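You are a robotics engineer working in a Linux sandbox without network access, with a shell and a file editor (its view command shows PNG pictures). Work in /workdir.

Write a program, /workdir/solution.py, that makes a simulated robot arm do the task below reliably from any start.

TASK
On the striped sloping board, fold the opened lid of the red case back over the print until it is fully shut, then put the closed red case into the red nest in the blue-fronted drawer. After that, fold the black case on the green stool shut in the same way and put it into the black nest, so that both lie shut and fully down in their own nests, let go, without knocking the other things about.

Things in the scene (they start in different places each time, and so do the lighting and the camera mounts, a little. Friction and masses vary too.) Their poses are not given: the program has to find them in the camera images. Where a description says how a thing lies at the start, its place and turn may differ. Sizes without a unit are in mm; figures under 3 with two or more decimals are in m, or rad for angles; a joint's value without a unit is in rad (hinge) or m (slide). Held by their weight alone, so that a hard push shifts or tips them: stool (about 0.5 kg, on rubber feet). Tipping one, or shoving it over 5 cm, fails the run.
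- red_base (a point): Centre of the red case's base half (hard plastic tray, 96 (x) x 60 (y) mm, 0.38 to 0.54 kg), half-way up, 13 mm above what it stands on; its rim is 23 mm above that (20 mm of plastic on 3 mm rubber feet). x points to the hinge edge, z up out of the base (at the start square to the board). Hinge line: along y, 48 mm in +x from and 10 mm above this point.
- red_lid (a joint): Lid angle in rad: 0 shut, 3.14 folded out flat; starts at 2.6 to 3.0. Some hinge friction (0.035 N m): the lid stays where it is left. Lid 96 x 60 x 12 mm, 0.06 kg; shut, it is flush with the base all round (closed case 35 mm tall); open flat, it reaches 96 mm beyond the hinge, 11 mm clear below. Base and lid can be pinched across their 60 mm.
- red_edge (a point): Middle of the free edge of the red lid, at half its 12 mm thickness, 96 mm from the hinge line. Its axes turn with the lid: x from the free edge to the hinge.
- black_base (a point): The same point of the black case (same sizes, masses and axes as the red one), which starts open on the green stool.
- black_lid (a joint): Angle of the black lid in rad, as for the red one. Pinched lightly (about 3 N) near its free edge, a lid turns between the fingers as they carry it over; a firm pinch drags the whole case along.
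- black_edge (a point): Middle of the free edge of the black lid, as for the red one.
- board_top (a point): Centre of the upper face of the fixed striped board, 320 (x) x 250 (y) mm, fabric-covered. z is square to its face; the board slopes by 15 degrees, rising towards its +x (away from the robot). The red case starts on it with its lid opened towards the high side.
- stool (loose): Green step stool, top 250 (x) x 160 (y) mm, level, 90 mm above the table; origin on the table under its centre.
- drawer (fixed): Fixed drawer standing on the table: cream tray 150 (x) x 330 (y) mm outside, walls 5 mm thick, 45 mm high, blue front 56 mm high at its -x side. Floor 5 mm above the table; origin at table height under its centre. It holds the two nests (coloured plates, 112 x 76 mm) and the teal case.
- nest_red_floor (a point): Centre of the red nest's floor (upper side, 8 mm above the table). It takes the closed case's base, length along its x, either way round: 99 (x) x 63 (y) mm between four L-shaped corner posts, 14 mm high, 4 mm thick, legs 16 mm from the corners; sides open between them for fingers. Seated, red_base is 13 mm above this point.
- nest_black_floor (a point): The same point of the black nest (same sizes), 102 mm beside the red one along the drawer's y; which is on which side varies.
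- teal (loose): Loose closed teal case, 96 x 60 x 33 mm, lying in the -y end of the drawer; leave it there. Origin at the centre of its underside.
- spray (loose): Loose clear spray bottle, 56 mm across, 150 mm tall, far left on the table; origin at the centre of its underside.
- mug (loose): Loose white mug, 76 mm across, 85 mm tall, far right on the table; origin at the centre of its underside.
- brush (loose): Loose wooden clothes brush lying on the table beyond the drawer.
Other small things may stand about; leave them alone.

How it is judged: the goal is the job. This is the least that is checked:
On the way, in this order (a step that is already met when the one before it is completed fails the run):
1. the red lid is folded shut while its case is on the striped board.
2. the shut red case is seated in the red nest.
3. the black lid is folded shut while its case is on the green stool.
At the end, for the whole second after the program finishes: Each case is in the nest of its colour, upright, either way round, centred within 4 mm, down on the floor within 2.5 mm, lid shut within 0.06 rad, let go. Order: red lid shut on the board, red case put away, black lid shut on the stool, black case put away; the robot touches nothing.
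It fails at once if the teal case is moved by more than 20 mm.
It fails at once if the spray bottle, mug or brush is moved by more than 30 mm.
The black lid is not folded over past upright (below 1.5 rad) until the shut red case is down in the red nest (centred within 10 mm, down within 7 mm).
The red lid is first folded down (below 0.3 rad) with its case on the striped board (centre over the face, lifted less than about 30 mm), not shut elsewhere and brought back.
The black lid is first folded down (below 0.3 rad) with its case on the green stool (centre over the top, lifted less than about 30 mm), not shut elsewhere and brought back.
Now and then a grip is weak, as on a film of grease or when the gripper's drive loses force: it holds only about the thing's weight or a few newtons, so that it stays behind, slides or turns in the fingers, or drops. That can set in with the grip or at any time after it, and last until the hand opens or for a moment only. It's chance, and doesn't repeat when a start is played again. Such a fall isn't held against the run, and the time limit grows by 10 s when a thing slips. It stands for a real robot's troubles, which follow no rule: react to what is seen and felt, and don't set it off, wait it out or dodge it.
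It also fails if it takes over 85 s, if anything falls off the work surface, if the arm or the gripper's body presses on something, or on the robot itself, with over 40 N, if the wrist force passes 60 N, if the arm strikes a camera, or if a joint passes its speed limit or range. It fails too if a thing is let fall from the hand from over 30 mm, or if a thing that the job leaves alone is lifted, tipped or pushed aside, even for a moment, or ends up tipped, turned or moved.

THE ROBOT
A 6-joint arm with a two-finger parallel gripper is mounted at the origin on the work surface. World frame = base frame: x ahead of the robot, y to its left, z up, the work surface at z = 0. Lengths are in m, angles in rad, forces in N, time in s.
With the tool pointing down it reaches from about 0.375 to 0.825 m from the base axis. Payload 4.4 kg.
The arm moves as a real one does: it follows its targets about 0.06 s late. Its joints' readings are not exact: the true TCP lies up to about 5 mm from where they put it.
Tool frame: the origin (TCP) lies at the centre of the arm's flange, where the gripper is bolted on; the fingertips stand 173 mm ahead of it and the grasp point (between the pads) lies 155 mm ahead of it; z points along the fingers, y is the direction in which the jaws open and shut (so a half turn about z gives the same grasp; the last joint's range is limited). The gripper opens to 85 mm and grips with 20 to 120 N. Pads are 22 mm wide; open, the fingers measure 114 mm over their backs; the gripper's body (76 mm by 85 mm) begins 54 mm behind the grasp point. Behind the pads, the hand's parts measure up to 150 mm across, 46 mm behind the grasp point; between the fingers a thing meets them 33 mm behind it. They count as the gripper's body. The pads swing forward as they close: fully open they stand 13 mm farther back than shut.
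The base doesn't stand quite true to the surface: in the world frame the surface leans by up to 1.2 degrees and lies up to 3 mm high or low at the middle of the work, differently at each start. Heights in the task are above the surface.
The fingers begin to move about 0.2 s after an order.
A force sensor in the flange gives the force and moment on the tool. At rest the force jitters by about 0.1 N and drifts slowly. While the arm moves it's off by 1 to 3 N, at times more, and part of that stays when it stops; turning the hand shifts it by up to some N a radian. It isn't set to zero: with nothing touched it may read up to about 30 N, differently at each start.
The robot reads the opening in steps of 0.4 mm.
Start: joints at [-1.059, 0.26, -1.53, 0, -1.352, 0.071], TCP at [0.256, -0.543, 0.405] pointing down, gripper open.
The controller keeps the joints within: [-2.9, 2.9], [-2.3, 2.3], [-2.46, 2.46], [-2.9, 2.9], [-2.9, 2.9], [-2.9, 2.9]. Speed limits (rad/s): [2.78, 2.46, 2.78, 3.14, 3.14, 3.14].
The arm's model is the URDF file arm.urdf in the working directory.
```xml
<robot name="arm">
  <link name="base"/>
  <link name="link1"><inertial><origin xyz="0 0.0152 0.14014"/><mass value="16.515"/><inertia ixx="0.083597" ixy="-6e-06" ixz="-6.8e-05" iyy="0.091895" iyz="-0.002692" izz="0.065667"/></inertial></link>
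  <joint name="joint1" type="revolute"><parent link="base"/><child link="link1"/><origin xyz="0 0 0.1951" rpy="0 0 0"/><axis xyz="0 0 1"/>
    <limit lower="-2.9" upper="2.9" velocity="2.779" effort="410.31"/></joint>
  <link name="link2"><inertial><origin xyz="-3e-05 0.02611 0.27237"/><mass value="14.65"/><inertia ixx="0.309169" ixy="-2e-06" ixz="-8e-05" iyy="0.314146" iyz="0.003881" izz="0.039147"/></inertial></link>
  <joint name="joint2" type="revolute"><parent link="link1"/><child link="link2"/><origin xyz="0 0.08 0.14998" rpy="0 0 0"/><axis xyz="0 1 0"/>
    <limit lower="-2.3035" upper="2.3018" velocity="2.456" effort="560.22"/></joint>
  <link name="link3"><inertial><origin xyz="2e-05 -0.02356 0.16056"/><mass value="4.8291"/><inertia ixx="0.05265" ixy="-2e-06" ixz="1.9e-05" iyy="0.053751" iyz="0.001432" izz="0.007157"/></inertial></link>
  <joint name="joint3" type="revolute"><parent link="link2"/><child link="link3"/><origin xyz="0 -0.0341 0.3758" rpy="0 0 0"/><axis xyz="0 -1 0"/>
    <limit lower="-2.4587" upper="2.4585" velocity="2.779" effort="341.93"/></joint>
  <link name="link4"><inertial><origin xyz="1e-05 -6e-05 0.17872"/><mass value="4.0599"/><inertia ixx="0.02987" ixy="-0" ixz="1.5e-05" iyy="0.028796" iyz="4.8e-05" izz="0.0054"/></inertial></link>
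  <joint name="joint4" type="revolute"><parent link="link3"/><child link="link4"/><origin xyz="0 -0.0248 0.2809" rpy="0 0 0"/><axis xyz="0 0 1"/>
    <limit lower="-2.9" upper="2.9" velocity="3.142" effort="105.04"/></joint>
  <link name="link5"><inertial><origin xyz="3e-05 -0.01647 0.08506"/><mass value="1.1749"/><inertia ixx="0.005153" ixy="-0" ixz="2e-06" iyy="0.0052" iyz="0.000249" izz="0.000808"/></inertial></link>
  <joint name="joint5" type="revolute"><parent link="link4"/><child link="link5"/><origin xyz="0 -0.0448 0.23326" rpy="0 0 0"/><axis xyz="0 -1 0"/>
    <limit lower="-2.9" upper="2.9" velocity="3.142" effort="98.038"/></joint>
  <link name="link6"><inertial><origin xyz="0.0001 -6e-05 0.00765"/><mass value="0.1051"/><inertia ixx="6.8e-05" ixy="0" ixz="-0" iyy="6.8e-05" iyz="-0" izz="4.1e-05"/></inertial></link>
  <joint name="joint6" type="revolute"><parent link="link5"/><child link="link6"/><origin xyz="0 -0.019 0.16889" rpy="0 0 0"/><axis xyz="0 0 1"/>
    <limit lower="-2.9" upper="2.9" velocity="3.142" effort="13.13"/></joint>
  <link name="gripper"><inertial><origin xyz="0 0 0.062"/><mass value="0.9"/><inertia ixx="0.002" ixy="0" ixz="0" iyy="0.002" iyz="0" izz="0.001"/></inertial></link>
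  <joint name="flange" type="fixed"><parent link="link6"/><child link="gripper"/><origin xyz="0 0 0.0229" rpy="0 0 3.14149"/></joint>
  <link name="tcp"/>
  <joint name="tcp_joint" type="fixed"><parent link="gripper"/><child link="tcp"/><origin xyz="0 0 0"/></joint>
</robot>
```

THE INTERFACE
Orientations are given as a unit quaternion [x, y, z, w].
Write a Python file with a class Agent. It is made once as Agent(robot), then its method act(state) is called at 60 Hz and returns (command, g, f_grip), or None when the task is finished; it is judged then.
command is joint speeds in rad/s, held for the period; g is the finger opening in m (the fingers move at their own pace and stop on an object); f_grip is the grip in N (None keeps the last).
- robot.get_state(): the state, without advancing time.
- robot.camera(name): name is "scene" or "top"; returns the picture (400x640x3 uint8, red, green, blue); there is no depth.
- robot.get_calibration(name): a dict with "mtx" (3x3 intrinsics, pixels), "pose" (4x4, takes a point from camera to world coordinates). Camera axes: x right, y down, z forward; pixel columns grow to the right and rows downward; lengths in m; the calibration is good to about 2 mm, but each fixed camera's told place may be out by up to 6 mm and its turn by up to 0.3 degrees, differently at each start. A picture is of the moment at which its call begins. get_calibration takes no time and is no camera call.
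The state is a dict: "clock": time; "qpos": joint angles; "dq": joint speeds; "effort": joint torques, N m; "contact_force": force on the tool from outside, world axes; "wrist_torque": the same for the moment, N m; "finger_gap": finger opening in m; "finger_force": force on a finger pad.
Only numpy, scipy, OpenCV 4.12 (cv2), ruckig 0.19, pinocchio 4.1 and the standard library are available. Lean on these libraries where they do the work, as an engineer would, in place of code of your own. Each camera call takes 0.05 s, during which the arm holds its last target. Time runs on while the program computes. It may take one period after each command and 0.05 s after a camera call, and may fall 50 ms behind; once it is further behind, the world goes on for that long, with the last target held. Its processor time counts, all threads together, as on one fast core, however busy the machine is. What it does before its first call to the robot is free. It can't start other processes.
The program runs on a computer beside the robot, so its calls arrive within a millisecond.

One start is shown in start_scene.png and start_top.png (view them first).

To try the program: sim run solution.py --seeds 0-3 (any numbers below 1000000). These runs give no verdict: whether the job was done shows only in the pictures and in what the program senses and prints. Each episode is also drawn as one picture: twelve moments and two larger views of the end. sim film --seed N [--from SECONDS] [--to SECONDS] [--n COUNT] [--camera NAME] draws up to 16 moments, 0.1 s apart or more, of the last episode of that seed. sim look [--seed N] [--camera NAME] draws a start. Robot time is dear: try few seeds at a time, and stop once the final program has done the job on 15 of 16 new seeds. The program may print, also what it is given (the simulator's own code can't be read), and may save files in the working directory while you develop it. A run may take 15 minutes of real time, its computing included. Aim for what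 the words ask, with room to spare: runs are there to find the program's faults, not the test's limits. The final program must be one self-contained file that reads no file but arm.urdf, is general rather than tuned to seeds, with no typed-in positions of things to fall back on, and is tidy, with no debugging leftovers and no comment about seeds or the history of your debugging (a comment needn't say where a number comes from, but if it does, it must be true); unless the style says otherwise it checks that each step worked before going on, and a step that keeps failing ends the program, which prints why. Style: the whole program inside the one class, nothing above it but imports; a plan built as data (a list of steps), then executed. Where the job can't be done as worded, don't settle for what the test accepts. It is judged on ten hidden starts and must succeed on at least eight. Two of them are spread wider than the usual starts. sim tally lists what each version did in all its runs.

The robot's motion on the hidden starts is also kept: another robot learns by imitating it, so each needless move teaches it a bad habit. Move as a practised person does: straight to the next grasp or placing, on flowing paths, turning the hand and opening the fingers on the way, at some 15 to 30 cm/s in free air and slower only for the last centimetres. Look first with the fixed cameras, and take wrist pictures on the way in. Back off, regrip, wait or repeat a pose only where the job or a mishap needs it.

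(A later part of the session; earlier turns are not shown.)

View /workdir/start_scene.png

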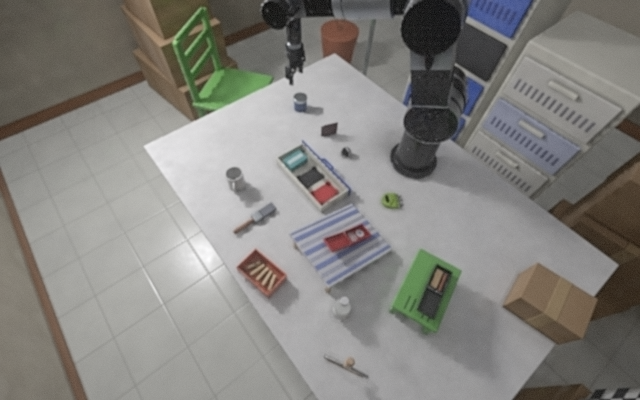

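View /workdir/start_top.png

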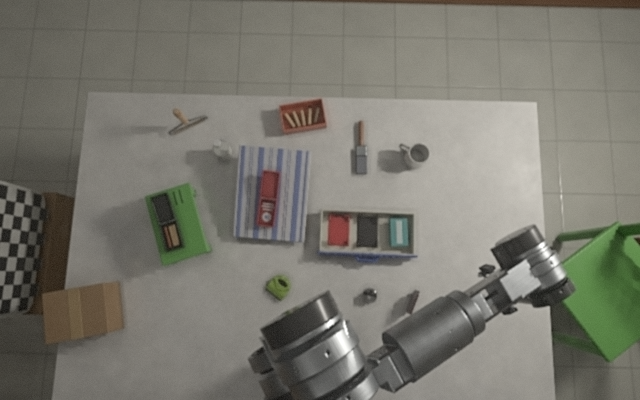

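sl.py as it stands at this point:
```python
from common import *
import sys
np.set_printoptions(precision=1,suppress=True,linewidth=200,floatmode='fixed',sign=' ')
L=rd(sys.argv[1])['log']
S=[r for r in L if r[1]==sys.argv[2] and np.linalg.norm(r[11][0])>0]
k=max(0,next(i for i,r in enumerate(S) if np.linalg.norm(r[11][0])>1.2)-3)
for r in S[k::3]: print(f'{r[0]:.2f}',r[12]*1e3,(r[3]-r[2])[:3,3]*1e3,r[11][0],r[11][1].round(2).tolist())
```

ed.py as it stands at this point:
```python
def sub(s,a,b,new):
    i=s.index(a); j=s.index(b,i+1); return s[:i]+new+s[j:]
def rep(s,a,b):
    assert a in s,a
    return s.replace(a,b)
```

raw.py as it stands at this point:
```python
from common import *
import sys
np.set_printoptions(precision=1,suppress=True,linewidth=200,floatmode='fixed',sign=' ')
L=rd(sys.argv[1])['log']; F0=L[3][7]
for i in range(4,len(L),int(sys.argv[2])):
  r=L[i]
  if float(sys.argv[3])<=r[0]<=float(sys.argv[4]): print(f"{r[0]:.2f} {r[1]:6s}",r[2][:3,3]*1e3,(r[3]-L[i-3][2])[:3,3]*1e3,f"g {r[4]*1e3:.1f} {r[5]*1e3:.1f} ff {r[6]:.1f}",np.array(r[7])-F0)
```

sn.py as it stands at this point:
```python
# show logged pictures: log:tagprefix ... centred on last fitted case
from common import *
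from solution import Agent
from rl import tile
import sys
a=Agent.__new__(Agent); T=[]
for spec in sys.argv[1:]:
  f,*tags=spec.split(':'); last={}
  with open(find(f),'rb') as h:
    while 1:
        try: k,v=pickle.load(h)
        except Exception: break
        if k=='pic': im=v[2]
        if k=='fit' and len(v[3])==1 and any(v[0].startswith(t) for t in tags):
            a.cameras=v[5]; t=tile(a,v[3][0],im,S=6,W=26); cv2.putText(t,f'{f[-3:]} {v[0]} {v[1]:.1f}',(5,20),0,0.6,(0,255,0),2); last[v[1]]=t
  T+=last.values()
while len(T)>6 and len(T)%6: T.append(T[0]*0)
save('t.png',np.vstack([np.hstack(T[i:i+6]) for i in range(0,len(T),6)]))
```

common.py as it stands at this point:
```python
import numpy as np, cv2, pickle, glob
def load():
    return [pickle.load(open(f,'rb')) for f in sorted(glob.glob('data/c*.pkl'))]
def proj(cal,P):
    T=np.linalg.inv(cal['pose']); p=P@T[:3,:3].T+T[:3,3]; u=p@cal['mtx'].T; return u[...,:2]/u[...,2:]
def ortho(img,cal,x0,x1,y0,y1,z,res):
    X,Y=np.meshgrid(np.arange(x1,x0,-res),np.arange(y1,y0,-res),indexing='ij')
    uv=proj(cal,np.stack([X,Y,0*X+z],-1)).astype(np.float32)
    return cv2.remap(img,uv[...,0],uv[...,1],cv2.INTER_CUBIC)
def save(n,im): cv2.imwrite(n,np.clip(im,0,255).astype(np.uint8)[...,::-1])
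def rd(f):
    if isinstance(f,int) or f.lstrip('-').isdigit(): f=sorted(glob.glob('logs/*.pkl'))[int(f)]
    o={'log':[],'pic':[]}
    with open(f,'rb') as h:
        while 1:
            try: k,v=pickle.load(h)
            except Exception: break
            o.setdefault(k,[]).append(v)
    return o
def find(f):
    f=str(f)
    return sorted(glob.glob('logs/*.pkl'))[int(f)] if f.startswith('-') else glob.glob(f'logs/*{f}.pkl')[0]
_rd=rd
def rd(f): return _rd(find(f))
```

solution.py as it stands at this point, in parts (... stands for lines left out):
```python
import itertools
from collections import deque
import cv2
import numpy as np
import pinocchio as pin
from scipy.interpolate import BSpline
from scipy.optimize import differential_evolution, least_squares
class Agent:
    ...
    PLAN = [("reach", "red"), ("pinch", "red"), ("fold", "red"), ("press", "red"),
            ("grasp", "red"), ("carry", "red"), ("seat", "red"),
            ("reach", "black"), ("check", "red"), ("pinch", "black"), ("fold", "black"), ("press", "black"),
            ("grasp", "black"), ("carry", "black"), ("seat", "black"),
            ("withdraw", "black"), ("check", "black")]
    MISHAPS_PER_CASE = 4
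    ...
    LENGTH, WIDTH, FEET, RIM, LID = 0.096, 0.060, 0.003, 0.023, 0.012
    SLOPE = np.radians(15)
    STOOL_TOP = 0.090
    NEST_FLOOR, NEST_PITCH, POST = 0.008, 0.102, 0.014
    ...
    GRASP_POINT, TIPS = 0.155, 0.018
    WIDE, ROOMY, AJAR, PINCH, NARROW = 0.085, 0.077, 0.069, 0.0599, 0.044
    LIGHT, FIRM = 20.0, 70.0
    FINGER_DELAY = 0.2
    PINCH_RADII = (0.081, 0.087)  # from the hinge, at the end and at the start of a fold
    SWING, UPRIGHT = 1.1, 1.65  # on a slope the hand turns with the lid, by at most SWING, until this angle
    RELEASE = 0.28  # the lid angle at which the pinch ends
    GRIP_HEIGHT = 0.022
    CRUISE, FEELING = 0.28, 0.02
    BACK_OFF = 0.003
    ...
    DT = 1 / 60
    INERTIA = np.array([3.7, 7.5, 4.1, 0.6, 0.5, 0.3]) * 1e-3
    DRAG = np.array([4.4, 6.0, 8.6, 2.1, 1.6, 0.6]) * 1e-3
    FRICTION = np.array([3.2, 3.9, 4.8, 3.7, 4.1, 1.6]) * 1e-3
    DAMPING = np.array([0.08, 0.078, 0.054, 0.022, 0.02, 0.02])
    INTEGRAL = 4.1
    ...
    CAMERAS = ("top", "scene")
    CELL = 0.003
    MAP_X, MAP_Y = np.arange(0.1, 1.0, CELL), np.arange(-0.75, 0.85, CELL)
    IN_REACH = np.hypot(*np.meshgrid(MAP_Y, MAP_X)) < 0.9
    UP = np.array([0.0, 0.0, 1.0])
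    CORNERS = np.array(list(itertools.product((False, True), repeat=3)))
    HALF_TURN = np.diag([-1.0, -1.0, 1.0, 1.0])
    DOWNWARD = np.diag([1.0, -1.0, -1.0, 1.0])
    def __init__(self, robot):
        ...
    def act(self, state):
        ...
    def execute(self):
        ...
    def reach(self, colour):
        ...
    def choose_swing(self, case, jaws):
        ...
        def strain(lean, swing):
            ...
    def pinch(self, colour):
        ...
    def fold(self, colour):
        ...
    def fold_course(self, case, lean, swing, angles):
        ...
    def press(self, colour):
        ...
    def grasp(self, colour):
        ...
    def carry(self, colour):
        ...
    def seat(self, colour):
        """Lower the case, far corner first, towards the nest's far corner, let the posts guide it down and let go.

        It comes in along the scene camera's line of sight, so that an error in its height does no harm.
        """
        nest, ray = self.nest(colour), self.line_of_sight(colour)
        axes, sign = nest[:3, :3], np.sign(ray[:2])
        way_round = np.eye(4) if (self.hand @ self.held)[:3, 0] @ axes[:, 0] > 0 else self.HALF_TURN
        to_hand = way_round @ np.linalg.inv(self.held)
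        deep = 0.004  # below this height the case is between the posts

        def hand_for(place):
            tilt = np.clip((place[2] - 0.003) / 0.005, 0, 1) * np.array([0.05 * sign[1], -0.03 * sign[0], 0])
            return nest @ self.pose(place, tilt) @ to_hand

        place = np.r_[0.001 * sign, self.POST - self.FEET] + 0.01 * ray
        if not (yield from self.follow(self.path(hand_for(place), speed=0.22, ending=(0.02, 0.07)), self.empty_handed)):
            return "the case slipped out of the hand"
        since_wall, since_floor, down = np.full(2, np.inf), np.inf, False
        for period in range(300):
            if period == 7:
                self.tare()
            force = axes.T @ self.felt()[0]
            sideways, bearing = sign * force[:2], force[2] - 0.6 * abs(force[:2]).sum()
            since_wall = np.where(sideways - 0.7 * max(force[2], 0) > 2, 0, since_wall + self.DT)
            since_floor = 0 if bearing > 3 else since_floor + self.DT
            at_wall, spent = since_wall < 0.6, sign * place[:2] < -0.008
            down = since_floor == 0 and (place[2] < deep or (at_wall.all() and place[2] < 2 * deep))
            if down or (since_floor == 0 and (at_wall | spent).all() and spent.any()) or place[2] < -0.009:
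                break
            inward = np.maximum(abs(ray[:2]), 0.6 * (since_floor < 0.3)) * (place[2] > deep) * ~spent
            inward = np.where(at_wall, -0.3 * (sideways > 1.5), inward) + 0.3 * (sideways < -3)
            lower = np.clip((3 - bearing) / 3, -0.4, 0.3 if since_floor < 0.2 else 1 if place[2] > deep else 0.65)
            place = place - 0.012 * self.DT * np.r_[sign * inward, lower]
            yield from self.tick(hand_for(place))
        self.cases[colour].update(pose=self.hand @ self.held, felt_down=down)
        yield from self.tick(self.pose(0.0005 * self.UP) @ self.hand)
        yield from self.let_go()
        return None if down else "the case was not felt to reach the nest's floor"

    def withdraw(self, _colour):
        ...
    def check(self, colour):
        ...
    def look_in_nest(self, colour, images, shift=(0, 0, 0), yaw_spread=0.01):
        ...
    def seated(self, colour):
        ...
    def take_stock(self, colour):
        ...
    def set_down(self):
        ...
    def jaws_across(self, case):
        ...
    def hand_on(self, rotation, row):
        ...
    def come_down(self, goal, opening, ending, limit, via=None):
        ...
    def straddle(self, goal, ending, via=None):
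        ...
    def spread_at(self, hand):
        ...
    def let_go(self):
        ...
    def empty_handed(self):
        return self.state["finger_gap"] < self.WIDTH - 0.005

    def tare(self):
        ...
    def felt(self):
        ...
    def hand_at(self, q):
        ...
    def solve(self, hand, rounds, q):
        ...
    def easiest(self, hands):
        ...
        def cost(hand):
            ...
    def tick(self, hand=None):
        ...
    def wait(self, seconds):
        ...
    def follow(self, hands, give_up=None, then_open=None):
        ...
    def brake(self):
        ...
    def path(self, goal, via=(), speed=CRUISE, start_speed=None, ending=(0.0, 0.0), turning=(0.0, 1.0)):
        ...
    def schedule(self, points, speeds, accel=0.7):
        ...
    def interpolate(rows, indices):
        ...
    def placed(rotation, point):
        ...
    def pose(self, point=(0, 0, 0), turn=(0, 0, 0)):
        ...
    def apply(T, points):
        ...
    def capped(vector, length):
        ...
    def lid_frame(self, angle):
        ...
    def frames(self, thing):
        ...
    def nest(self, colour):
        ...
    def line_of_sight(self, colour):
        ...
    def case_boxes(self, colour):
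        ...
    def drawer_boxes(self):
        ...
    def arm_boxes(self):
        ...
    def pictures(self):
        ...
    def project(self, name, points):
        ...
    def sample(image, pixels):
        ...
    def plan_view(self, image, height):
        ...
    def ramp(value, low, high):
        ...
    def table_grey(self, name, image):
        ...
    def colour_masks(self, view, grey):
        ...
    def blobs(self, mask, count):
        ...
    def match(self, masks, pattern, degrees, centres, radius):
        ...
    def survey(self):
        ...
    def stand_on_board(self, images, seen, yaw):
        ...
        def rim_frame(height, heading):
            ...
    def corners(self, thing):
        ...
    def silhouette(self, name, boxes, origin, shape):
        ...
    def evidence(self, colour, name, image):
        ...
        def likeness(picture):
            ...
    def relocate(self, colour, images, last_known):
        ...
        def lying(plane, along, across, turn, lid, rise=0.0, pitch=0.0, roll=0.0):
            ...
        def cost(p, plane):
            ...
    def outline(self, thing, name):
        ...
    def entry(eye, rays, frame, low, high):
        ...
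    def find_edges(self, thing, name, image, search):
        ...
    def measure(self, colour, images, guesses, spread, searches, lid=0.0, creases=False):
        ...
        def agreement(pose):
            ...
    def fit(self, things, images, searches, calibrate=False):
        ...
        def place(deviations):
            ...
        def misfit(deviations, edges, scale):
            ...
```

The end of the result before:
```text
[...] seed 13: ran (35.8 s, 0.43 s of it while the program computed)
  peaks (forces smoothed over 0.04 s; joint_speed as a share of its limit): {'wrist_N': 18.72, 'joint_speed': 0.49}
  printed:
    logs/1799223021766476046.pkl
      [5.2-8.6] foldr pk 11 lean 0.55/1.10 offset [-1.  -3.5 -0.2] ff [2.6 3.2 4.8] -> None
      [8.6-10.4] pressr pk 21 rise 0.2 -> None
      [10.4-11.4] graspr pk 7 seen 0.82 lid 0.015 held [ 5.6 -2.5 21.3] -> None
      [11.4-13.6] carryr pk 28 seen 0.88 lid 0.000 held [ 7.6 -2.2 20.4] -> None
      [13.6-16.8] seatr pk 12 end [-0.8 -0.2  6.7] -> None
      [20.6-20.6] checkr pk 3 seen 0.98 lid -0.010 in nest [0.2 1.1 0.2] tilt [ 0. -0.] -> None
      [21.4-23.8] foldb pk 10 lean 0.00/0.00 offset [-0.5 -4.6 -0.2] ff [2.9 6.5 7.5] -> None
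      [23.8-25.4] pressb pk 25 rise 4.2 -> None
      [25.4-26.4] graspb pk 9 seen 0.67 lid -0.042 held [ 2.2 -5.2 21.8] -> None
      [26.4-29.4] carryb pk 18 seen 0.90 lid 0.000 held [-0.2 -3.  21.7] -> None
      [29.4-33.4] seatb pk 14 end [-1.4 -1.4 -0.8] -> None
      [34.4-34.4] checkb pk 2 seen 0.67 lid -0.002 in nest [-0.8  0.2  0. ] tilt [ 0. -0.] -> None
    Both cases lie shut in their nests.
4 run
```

```bash
cd /workdir && python sl.py 476046 seatr | tail -45
```

```text
15.65 [  0.9   0.9  10.8] [ 0.8  0.5  1.3] [ 0.2 -0.2 -0.6] [-0.01, -0.0, 0.0]
15.70 [  0.7   0.6  10.2] [ 0.9  0.5  1.3] [ 0.9  1.4  2.0] [0.19, -0.14, 0.01]
15.75 [  0.4   0.3  10.0] [ 1.0  0.6  1.0] [ 1.6  4.0  5.8] [0.63, -0.29, 0.05]
15.80 [ 0.2 -0.1  9.9] [ 1.1  0.8  0.8] [ 2.3  5.9  7.4] [0.95, -0.42, 0.07]
15.85 [-0.2 -0.4  9.9] [ 1.3  0.7  0.7] [ 1.9  5.5  7.8] [0.87, -0.37, 0.08]
15.90 [-0.5 -0.8 10.0] [ 1.4  0.6  0.5] [ 3.3  6.1  8.7] [0.96, -0.61, 0.1]
15.95 [-0.9 -1.1 10.1] [ 1.5  0.7  0.2] [ 3.6  5.5  9.6] [0.84, -0.82, 0.12]
16.00 [-1.2 -1.5 10.1] [ 1.5  0.7  0.1] [ 4.4  4.0  4.8] [0.55, -0.82, 0.01]
16.05 [-1.4 -1.3  9.9] [ 1.0  0.0  0.2] [ 2.8  3.6  0.3] [0.67, -0.38, -0.23]
16.10 [-1.2 -1.1  9.7] [ 0.3 -0.1  0.3] [ 2.1  3.4 -0.4] [0.63, -0.37, -0.21]
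16.15 [-1.1 -0.9  9.5] [ 0.1 -0.3  0.5] [ 2.2  3.3 -0.2] [0.61, -0.35, -0.23]
16.20 [-0.9 -0.8  9.2] [-0.1 -0.5  0.8] [ 2.3  3.3 -0.5] [0.61, -0.34, -0.22]
16.25 [-0.8 -0.6  8.6] [-0.0 -0.7  1.3] [ 0.1  3.0 -0.1] [0.6, 0.01, -0.26]
16.30 [-0.8 -0.4  8.0] [ 0.2 -0.9  1.9] [-2.3  3.8  0.2] [0.69, 0.52, -0.37]
16.35 [-0.8 -0.2  7.4] [ 0.3 -1.2  2.4] [-2.1  2.2  0.3] [0.44, 0.52, -0.28]
16.40 [-0.8 -0.2  6.8] [ 0.4 -0.3  2.5] [-1.6  0.1  0.7] [-0.07, 0.33, -0.06]
16.45 [-0.8 -0.2  6.7] [ 0.3 -0.5  1.5] [-0.8  1.7  7.5] [0.52, 0.19, -0.08]
16.50 [-0.8 -0.2  6.7] [ 0.2 -0.7  1.3] [-1.4 -3.8 -3.8] [-0.86, 0.27, 0.03]
16.55 [-0.8 -0.2  6.7] [ 0.3 -0.8  1.3] [-0.9 -3.5 -1.4] [-0.72, 0.18, -0.04]
16.60 [-0.8 -0.2  6.7] [ 0.4 -0.8  1.5] [-4.3 -2.2 -2.3] [-0.44, 0.82, -0.0]
16.65 [-0.8 -0.2  6.7] [ 0.6 -0.8  1.7] [-3.9 -1.8 -4.0] [-0.37, 0.8, -0.09]
16.70 [-0.8 -0.2  6.7] [ 1.0 -0.9  2.1] [ 1.1  0.2  5.8] [0.03, 0.18, -0.02]
16.75 [-0.8 -0.2  6.7] [ 1.5 -1.0  2.4] [ 0.7  0.1  5.3] [0.05, 0.17, -0.0]
```

```bash
cd /workdir && cat > p12.py <<'E'
from ed import *
s=open('solution.py').read()
s=rep(s,"since_wall, since_floor, down = np.full(2, np.inf), np.inf, False","since_wall, since_floor, stalled, down = np.full(2, np.inf), np.inf, 0.0, False")
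s=rep(s,'''            down = since_floor == 0 and (place[2] < deep or (at_wall.all() and place[2] < 2 * deep))
''','''            stalled += self.DT * (since_floor < 0.2 and at_wall.all() and place[2] < 2 * deep)
            down = since_floor == 0 and (place[2] < deep or stalled > 0.5)
''')
s=rep(s,'''        return self.state["finger_gap"] < self.WIDTH - 0.005
''','''        return self.state["finger_gap"] < self.WIDTH - 0.005 or self.state["finger_force"] < 0.1
''')
open('solution.py','w').write(s)
E
python p12.py; cat > inj.py <<'E'

Dbg=Agent
class Agent(Dbg):
    st0=None; done=False; z=0
    def act(s,st):
        c=super().act(st)
        if c is None or s.done: return c
        tag,delay,dur,g=INJ
        if s.st0 is None and s.tag==tag: s.st0=st['clock']
        if s.st0 is not None and st['clock']>=s.st0+delay and (s.opening<0.05 or s.z):
            s.z=max(s.z,1); s.z=s.z+1 if st['finger_force']<0.05 and st['finger_gap']<0.0605 else 1
            if st['clock']>s.st0+delay+dur or s.z>6 or s.opening>0.065: s.done=True; print('  inj end',round(st['clock'],2)); return c
            return c[0],g,c[2]
        return c
E
cat > gi.sh <<'E'
(cat solution.py dbg.py; echo "INJ=$2"; cat inj.py) > i$1.py; sim run i$1.py --seeds $1 | grep -v drawn > i$1.txt; cat i$1.txt
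E
sh gi.sh 11 "('graspr',0.5,9,0.05997)"; sh gi.sh 12 "('carryb',1.2,9,0.05999)"; sh gi.sh 13 "('seatb',0.7,9,0.05999)"
```

```text
seed 11: stopped at 30.92 s: the force at the wrist passed 60 N (30.92 s, 0.67 s of it while the program computed)
  peaks (forces smoothed over 0.04 s; joint_speed as a share of its limit): {'wrist_N': 60.42, 'joint_speed': 0.5}
  printed:
    logs/1799223102057537670.pkl
      [4.5-7.6] foldr pk 15 lean 0.83/1.10 offset [-0.5 -1.7 -0. ] ff [2.9 4.4 6.3] -> None
      [7.6-9.6] pressr pk 20 rise -5.1 -> None
      [9.6-11.0] graspr pk 42 seen 0.67 lid 0.075 held [ 5.7  3.3 21.3] -> None
      [11.0-13.1] carryr pk 5 seen 0.67 lid 0.075 held [ 5.7  3.3 21.3] -> the case slipped out of the hand
    13.1 s, carry red: the case slipped out of the hand
      inj end 13.39
      [13.1-16.1] take_stockr pk 4 seen 0.48 lid -0.097 in nest [ 3.5 -3.1 -5.1] tilt [-0. -0.] -> None
      [20.8-20.8] checkr pk 0 seen 0.47 lid -0.135 in nest [ 3.8 -5.5 -7.3] tilt [-0. -0.] -> the case does not look seated
    20.8 s, check red: the case does not look seated
      [20.8-25.4] take_stockr pk 4 seen 0.89 lid 1.818 in nest [-57.7  22.6  18.9] tilt [ 35.5 -15.6] -> None
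1 run
seed 12: ran (35.81 s, 0.31 s of it while the program computed)
  peaks (forces smoothed over 0.04 s; joint_speed as a share of its limit): {'wrist_N': 24.21, 'joint_speed': 0.44}
  printed:
    logs/1799223140004930908.pkl
      [5.1-8.4] foldr pk 12 lean 0.61/1.10 offset [-0.9 -3.6 -0.1] ff [3.  3.9 7.7] -> None
      [8.4-10.0] pressr pk 23 rise 2.8 -> None
      [10.0-11.0] graspr pk 6 seen 0.80 lid -0.084 held [ 5.8 -3.8 21.2] -> None
      [11.0-13.4] carryr pk 34 seen 0.92 lid 0.000 held [ 8.1 -3.7 20.7] -> None
      [13.4-17.2] seatr pk 23 end [-1.7 -1.3 -0.1] -> None
      [21.4-21.4] checkr pk 1 seen 0.92 lid -0.038 in nest [-2.2 -1.4  0.6] tilt [ 0. -0.] -> None
      [22.1-24.5] foldb pk 7 lean 0.00/0.00 offset [-0.9 -3.6 -0.1] ff [2.9 3.3 6.6] -> None
      [24.5-26.0] pressb pk 23 rise 6.3 -> None
      [26.0-27.0] graspb pk 7 seen 0.73 lid 0.039 held [ 1.1 -4.3 21.9] -> None
      [27.0-29.9] carryb pk 30 seen 0.79 lid 0.000 held [-0.5 -3.7 22.5] -> None
      inj end 33.04
      [29.9-33.4] seatb pk 9 end [-4.9 -1.6  3.9] -> None
      [34.4-34.4] checkb pk 1 seen 0.65 lid 0.018 in nest [-1.5 -2.6  1.9] tilt [ 0. -0.] -> None
    Both cases lie shut in their nests.
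1 run
seed 13: ran (37.36 s, 0.46 s of it while the program computed)
  peaks (forces smoothed over 0.04 s; joint_speed as a share of its limit): {'wrist_N': 20.58, 'joint_speed': 0.49}
  printed:
    logs/1799223184198314539.pkl
      [5.3-8.6] foldr pk 10 lean 0.55/1.10 offset [-1.  -3.5 -0.2] ff [2.6 3.5 5.2] -> None
      [8.6-10.4] pressr pk 22 rise 0.2 -> None
      [10.4-11.4] graspr pk 7 seen 0.85 lid -0.018 held [ 5.6 -2.1 21.3] -> None
      [11.4-13.6] carryr pk 34 seen 0.86 lid 0.000 held [ 7.9 -2.5 20.3] -> None
      [13.6-17.9] seatr pk 11 end [-2.2 -0.6 -1.2] -> None
      [21.7-21.7] checkr pk 3 seen 0.97 lid -0.007 in nest [ 0.6 -0.5 -1.6] tilt [ 0. -0.] -> None
      [22.5-25.0] foldb pk 10 lean 0.00/0.00 offset [-0.7 -4.2 -0.2] ff [2.8 5.4 6.4] -> None
      [25.0-26.5] pressb pk 24 rise 4.2 -> None
      [26.5-27.5] graspb pk 9 seen 0.66 lid -0.071 held [ 2.2 -4.8 21.8] -> None
      [27.5-30.5] carryb pk 19 seen 0.90 lid 0.000 held [ 0.6 -3.3 21.8] -> None
      inj end 34.59
      [30.5-34.9] seatb pk 13 end [-5.4  0.2  3.2] -> None
      [35.9-36.0] checkb pk 2 seen 0.66 lid 0.001 in nest [-1.3  0.3  0.4] tilt [ 0. -0.] -> None
    Both cases lie shut in their nests.
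1 run
```

```bash
cd /workdir && python raw.py 537670 6 10.5 13.3; python raw.py 537670 5 29.5 31;  python raw.py 930908 15 28 33.5; python sn.py 537670:take:check; sim film --seed 11 --from 11 --to 16 --n 8 --camera scene
```

View /workdir/t.png

```text
10.53 graspr [416.3  -4.2  74.4] [-2.4 -0.7 -2.4] g 44.0 71.2 ff 0.0 [ 1.7  0.7  0.4]
10.62 graspr [416.3  -4.2  74.4] [-2.5 -0.0 -2.5] g 44.0 60.4 ff 0.6 [ 0.9  0.0  0.5]
10.72 graspr [416.3  -4.2  74.4] [-2.4  0.2 -2.5] g 44.0 60.0 ff 2.5 [ 0.9 -2.6  1.0]
10.82 graspr [416.3  -4.2  74.4] [-2.4  0.2 -2.5] g 44.0 60.0 ff 2.6 [ 1.1 -2.4  1.3]
10.93 graspr [416.3  -4.2  74.4] [-2.4  0.2 -2.5] g 44.0 60.0 ff 2.6 [ 1.0 -2.6  1.3]
11.03 carryr [416.3  -4.2  74.7] [-2.3  0.2 -2.3] g 44.0 60.0 ff 2.4 [ 1.0  0.3 -3.7]
11.12 carryr [416.3  -4.2  78.3] [-0.9  0.3 -1.1] g 44.0 60.0 ff 1.6 [-1.1 -0.6 -3.8]
11.22 carryr [416.5  -4.9  87.3] [ 3.7  0.2  2.6] g 44.0 60.0 ff 1.1 [-0.2 -1.8 -1.4]
11.32 carryr [417.1  -7.3  99.6] [ 6.4  0.2  4.6] g 44.0 60.0 ff 1.0 [ 2.1  1.6 -1.5]
11.43 carryr [418.8 -14.3 116.6] [ 4.3  0.6  2.1] g 44.0 60.0 ff 1.9 [ 0.8  1.8 -2.9]
11.53 carryr [422.2 -27.9 133.2] [ 2.4  1.7  0.2] g 44.0 60.0 ff 2.9 [ 0.8  2.1 -2.9]
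11.62 carryr [427.3 -48.0 146.0] [ 2.0  2.7  0.7] g 44.0 60.0 ff 4.2 [ 0.8  2.3 -2.8]
11.72 carryr [433.6 -73.3 154.4] [ 2.1  3.9  2.2] g 44.0 60.0 ff 5.0 [ 1.4  2.1 -2.7]
11.82 carryr [ 440.3 -100.0  158.4] [ 2.2  4.1  3.3] g 44.0 60.0 ff 5.2 [ 1.2  0.6 -2.6]
11.93 carryr [ 447.0 -126.7  159.4] [ 2.0  4.1  3.5] g 44.0 60.0 ff 5.2 [ 0.3  1.8 -3.1]
12.03 carryr [ 453.7 -153.4  159.2] [ 1.7  4.2  3.4] g 44.0 60.0 ff 5.2 [ 1.0  2.3 -1.9]
12.12 carryr [ 460.4 -180.0  158.6] [ 1.6  4.1  3.4] g 44.0 60.0 ff 5.2 [ 2.0  2.2 -1.6]
12.22 carryr [ 467.0 -206.7  157.6] [ 1.7  4.0  3.6] g 44.0 60.0 ff 5.2 [ 1.2  1.3 -2.6]
12.32 carryr [ 473.7 -233.3  156.1] [ 1.7  3.8  3.9] g 44.0 60.0 ff 7.1 [ 2.8  3.3 -1.0]
12.43 carryr [ 480.4 -260.0  154.3] [ 1.6  3.9  3.9] g 44.0 60.0 ff 6.9 [ 1.1  2.1 -2.4]
12.53 carryr [ 487.1 -286.8  152.1] [ 1.5  3.8  4.0] g 44.0 60.0 ff 7.1 [ 0.4  1.3 -1.7]
12.62 carryr [ 493.8 -313.5  149.4] [ 1.5  3.8  4.1] g 44.0 60.0 ff 7.1 [ 1.1  2.5 -2.4]
12.72 carryr [ 499.6 -336.5  146.8] [ 1.5  3.3  4.0] g 44.0 60.0 ff 6.9 [ 1.5  1.7 -2.5]
12.82 carryr [ 503.7 -353.0  144.8] [ 1.4  2.1  3.6] g 44.0 60.0 ff 5.1 [ 2.1  2.0 -1.9]
12.93 carryr [ 506.3 -363.1  143.5] [ 1.4  0.9  3.4] g 44.0 60.0 ff 0.4 [ 2.6  0.1 -0.9]
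13.03 carryr [ 507.4 -367.7  142.9] [ 1.4  0.1  3.3] g 44.0 60.0 ff 0.3 [ 3.0  0.2 -0.5]
13.12 take_stockr [ 507.5 -367.8  142.6] [ 1.2 -0.6  2.3] g 44.0 60.0 ff 0.3 [ 3.0  1.1  0.1]
13.22 take_stockr [ 507.5 -367.8  141.0] [ 0.9 -0.5  2.3] g 44.0 60.0 ff 0.3 [ 2.9  1.2  0.1]
29.57 reachr [ 564.2 -400.9   74.3] [ 0.4 -0.3  1.0] g 77.0 77.0 ff 0.0 [ 1.2  0.3  0.6]
29.65 reachr [ 564.2 -401.0   72.6] [ 0.5 -0.2  1.0] g 77.0 77.0 ff 0.0 [ 1.0  0.4  0.5]
29.73 reachr [ 564.2 -401.0   71.0] [ 0.5 -0.2  1.1] g 77.0 77.0 ff 0.0 [ 1.3  0.6  0.8]
29.82 reachr [ 564.2 -401.0   69.3] [ 0.5 -0.1  1.1] g 77.0 77.0 ff 0.0 [ 1.2  0.4  0.8]
29.90 reachr [ 564.2 -401.1   67.6] [ 0.5 -0.1  1.0] g 77.0 77.0 ff 0.0 [ 1.5  0.5  0.7]
29.98 reachr [ 564.1 -401.1   66.0] [ 0.6 -0.1  1.0] g 77.0 77.0 ff 0.0 [ 1.2  0.7  1.0]
30.07 reachr [ 564.1 -401.1   64.3] [ 0.3 -0.4  0.9] g 77.0 77.0 ff 0.0 [ 0.5  0.4  0.5]
30.15 reachr [ 564.1 -401.2   62.6] [ 0.2 -0.6  0.9] g 77.0 77.0 ff 0.0 [ 0.7  0.2  0.5]
30.23 reachr [ 564.1 -401.2   61.0] [ 0.2 -0.6  1.0] g 77.0 77.0 ff 0.0 [ 0.8  0.3  0.8]
30.32 reachr [ 564.1 -401.2   59.3] [ 0.2 -0.6  1.0] g 77.0 77.0 ff 0.0 [ 0.8  0.3  0.8]
30.40 reachr [ 564.1 -401.3   57.7] [ 0.2 -0.6  1.0] g 77.0 77.0 ff 0.0 [ 1.4  0.4  0.5]
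30.48 reachr [ 564.1 -401.3   57.1] [ 0.2 -0.5  0.8] g 77.0 77.0 ff 0.0 [ 1.1  0.6  0.4]
30.57 pinchr [ 564.1 -401.3   57.1] [ 0.2 -0.5  0.5] g 73.0 77.0 ff 0.0 [ 1.2  0.5  0.8]
30.65 pinchr [ 564.1 -401.3   57.1] [ 0.2 -0.5  0.5] g 68.0 77.0 ff 0.0 [ 1.1  0.5  0.8]
30.73 pinchr [ 564.1 -401.3   57.1] [ 0.2 -0.5  0.5] g 63.0 76.2 ff 0.0 [ 1.3  0.5  0.5]
30.82 pinchr [ 565.0 -399.1   57.0] [ 0.3 -0.6  0.7] g 59.9 71.6 ff 16.3 [  4.7  22.5  33.6]
30.90 pinchr [ 566.2 -396.5   57.0] [ 0.7 -1.0  1.3] g 59.9 67.3 ff 28.9 [-15.8  22.2  57.9]
28.12 carryb [ 505.1  222.5  194.2] [-0.1  5.1  1.3] g 44.0 58.8 ff 76.1 [ 0.9 -0.7 -4.2]
28.38 carryb [ 510.8  152.8  193.4] [ 0.0  5.5  1.6] g 44.0 58.8 ff 76.1 [ 0.9 -1.4 -4.0]
28.62 carryb [ 516.5   83.2  190.8] [ 0.1  5.7  1.7] g 44.0 60.0 ff 6.5 [ 0.5 -0.8 -4.9]
28.88 carryb [ 522.2   13.7  186.3] [ 0.3  5.8  2.2] g 44.0 60.0 ff 6.5 [ 0.4 -0.1 -4.5]
29.12 carryb [527.9 -55.7 180.0] [-0.5  5.7  1.8] g 44.0 60.0 ff 6.5 [ 0.1 -0.4 -4.4]
29.38 carryb [ 533.3 -122.2  172.3] [ 0.1  5.3  2.1] g 44.0 60.0 ff 6.5 [ 0.8 -1.3 -4.1]
29.62 carryb [ 536.1 -155.2  167.8] [ 0.2  2.5  1.3] g 44.0 60.0 ff 6.5 [ 0.7 -2.1 -5.0]
29.98 seatb  [ 536.2 -157.3  167.4] [ 0.6  0.8  0.6] g 44.0 60.0 ff 6.5 [ 0.7 -0.7 -4.8]
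30.23 seatb  [ 537.1 -156.8  150.7] [ 1.7  0.2  2.8] g 44.0 60.0 ff 6.5 [ 0.4 -0.5 -3.8]
30.48 seatb  [ 539.7 -155.4  100.1] [-0.5 -2.4  4.2] g 44.0 60.0 ff 6.5 [ 0.1 -0.5 -4.6]
30.73 seatb  [ 541.4 -154.5   68.4] [-0.3 -1.9  1.7] g 44.0 60.0 ff 6.4 [ 0.1 -0.2 -5.3]
30.98 seatb  [ 542.2 -154.0   52.9] [ 0.6 -0.8  2.1] g 44.0 60.0 ff 6.4 [ 0.4 -0.9 -5.3]
31.23 seatb  [ 541.6 -154.9   50.3] [ 0.8  0.1  0.8] g 44.0 60.0 ff 6.5 [ 1.0 -0.7 -4.5]
31.48 seatb  [ 540.5 -156.5   47.3] [ 0.6 -0.2  0.8] g 44.0 60.0 ff 6.5 [ 0.3 -0.4 -4.3]
31.73 seatb  [ 539.4 -158.1   44.3] [ 0.5 -0.1  0.7] g 44.0 60.0 ff 6.5 [ 0.7 -0.9 -4.6]
31.98 seatb  [ 538.3 -159.6   41.4] [ 0.6 -0.1  0.8] g 44.0 60.0 ff 6.4 [ 0.6 -1.0 -4.5]
32.23 seatb  [ 537.3 -161.0   38.5] [ 0.5 -0.0  0.7] g 44.0 60.0 ff 6.5 [-0.3 -1.8 -4.3]
32.48 seatb  [ 536.7 -160.8   36.0] [ 0.3 -0.1  0.4] g 44.0 60.0 ff 4.4 [-3.8  0.0  3.8]
32.73 seatb  [ 534.8 -160.5   35.9] [ 1.0 -0.3  0.6] g 44.0 60.0 ff 3.3 [ 6.6 -1.5  2.2]
32.98 seatb  [ 533.1 -160.3   35.3] [ 0.8 -0.6  0.6] g 44.0 60.0 ff 2.6 [ 4.5 -6.6  2.8]
33.23 seatb  [ 533.1 -160.4   35.7] [ 0.4 -0.2  1.2] g 69.0 60.0 ff 0.9 [-0.2 -2.7 -1.2]
33.48 seatb  [ 533.1 -160.4   36.9] [ 0.7 -0.2  1.6] g 69.0 68.9 ff 0.0 [ 0.5 -0.8  0.3]
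picture: /workdir/pics/part_2_11.png
```

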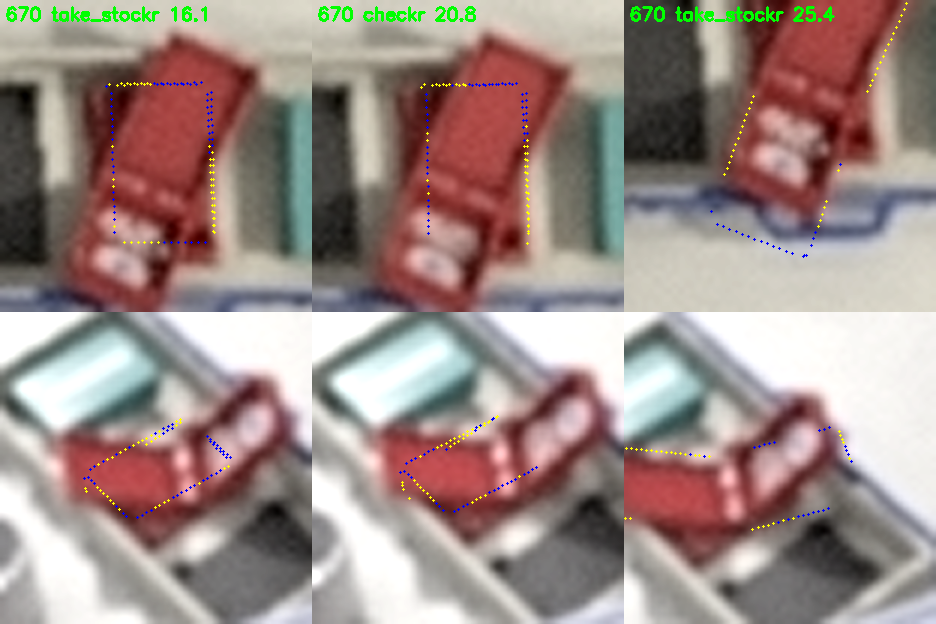

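```bash
cd /workdir && cat > wt.py <<'E'
from common import *
np.set_printoptions(precision=1,suppress=True,linewidth=200,floatmode='fixed',sign=' ')
for f in sorted(glob.glob('logs/*.pkl'))[-25:]:
    L=rd(f[-10:-4])['log']
    for c in 'rb':
        I=[i for i,r in enumerate(L) if r[1]=='carry'+c]
        if not I: continue
        i=I[0]; j=max(k for k in range(i) if L[k][6]<0.05)
        F0=np.mean([r[7][2] for r in L[j-5:j+1]]); z0=L[i][2][2,3]
        seg=[r for r in L[i:i+120] if r[1]=='carry'+c]
        w=[F0-np.mean([r[7][2] for r in seg if a<=r[2][2,3]-z0<b][:12]) for a,b in((.006,.012),(.012,.02),(.02,.03),(.03,.045),(.045,.06))]
        ff=[r[6] for r in L[i+20:] if r[1] in('carry'+c,'seat'+c) and r[4]<0.05]
        W=np.convolve([F0-r[7][2] for r in L[i+20:] if r[1]=='carry'+c],np.ones(8)/8,'valid')
        print(f[-10:-4],c,np.array(w),f'ffmin {min(ff):.0f} W {W.min():.1f} {W.max():.1f}')
E
python wt.py
```

```text
963946 r [ 5.9  5.5  5.3  5.8  5.2] ffmin 76 W 3.8 5.7
963946 b [ 5.6  5.3  5.4  4.9  4.5] ffmin 76 W 3.7 5.3
377776 r [ 5.8  5.4  5.7  5.5  5.2] ffmin 76 W 3.6 5.6
377776 b [ 7.1  6.3  6.3  6.2  4.9] ffmin 76 W 4.5 6.3
753170 r [ 6.8  6.4  6.8  6.5  5.1] ffmin 76 W 4.5 7.1
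753170 b [ 6.0  5.5  5.5  5.4  4.0] ffmin 76 W 3.5 5.6
818313 r [ 5.6  5.7  5.5  5.7  5.2] ffmin 76 W 3.5 5.6
818313 b [ 6.9  6.7  6.3  6.5  5.0] ffmin 76 W 4.6 6.5
581051 r [ 7.2  6.7  6.5  6.7  6.1] ffmin 76 W 4.9 6.6
581051 b [ 6.3  6.7  6.5  6.6  4.8] ffmin 76 W 4.6 6.7
885604 r [ 5.6  5.3  4.9  5.2  4.5] ffmin 76 W 3.2 5.0
885604 b [ 5.2  6.2  6.8  5.3  4.7] ffmin 76 W 4.6 6.6
689600 r [ 6.0  5.6  5.6  5.5  4.7] ffmin 65 W -41.0 6.7
689600 b [ 5.4  5.8  5.7  5.2  3.9] ffmin 76 W 3.2 5.5
530262 r [ 5.5  5.6  5.5  5.6  4.3] ffmin 76 W 3.3 5.6
530262 b [ 5.7  6.0  5.9  5.5  4.3] ffmin 76 W 3.8 5.8
253118 r [ 4.9  4.6  4.9  5.1  4.2] ffmin 76 W 3.3 5.1
253118 b [ 6.4  6.1  5.5  5.9  5.2] ffmin 76 W 4.1 6.1
732102 r [ 5.7  5.0  5.9  6.2  5.1] ffmin 76 W 3.5 6.1
732102 b [ 5.2  5.9  6.2  5.9  4.6] ffmin 76 W 4.2 6.2
686433 r [ 4.0  5.0  4.4  4.4  4.3] ffmin 76 W 3.5 4.8
686433 b [ 6.0  6.4  6.6  7.1  5.6] ffmin 59 W 4.2 7.0
580255 r [ 5.7  5.6  6.1  5.8  4.8] ffmin 76 W 3.7 5.9
580255 b [ 5.6  5.6  5.7  6.0  5.0] ffmin 76 W 3.8 6.0
771491 r [ 5.1  5.0  5.3  4.9  4.7] ffmin 76 W 3.1 5.1
771491 b [ 6.4  6.7  6.4  6.7  4.3] ffmin 76 W 4.3 6.7
054805 r [ 5.8  5.5  5.5  5.2  4.4] ffmin 76 W 3.9 5.3
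054805 b [ 6.0  6.4  6.5  5.9  6.0] ffmin 75 W 4.2 6.2
956846 r [ 5.8  5.5  5.7  5.9  5.2] ffmin 76 W 3.6 5.9
956846 b [ 6.0  6.2  5.9  6.2  4.8] ffmin 74 W 3.9 6.1
594811 r [ 5.3  5.4  5.5  5.4  4.5] ffmin 76 W 3.6 5.4
594811 b [ 6.1  5.9  5.3  5.7  5.2] ffmin 76 W 3.3 5.7
778198 r [ 6.3  6.1  6.0  5.9  5.7] ffmin 76 W 4.0 5.9
778198 b [ 5.9  5.9  5.9  6.1  4.7] ffmin 76 W 4.1 6.1
016954 r [ 6.1  6.0  5.9  5.6  5.7] ffmin 76 W 4.4 5.8
016954 b [ 6.4  6.5  5.9  5.8  5.4] ffmin 76 W 4.4 6.3
202453 r [ 7.0  6.7  6.2  6.0  5.1] ffmin 76 W 4.6 6.1
202453 b [ 6.3  6.5  6.3  6.2  5.4] ffmin 76 W 4.6 6.3
476046 r [ 7.2  7.1  6.6  6.8  6.7] ffmin 76 W 4.6 6.8
476046 b [ 6.9  6.5  6.2  6.2  5.2] ffmin 76 W 4.4 6.4
599359 r [ 5.7  5.2  5.2  5.4  4.8] ffmin 76 W 3.9 5.4
599359 b [ 5.4  5.5  5.1  5.1  4.7] ffmin 76 W 3.8 5.4
537670 r [ 4.0  2.6  2.0  2.6  3.1] ffmin 0 W 1.0 3.5
930908 r [ 6.7  7.1  6.7  6.4  5.2] ffmin 76 W 4.7 6.5
930908 b [ 6.3  6.6  6.3  6.2  5.4] ffmin 1 W 4.6 6.3
314539 r [ 7.3  6.7  6.4  6.9  6.4] ffmin 76 W 4.5 6.8
314539 b [ 7.0  6.8  6.1  6.4  5.9] ffmin 1 W 4.6 6.3
```

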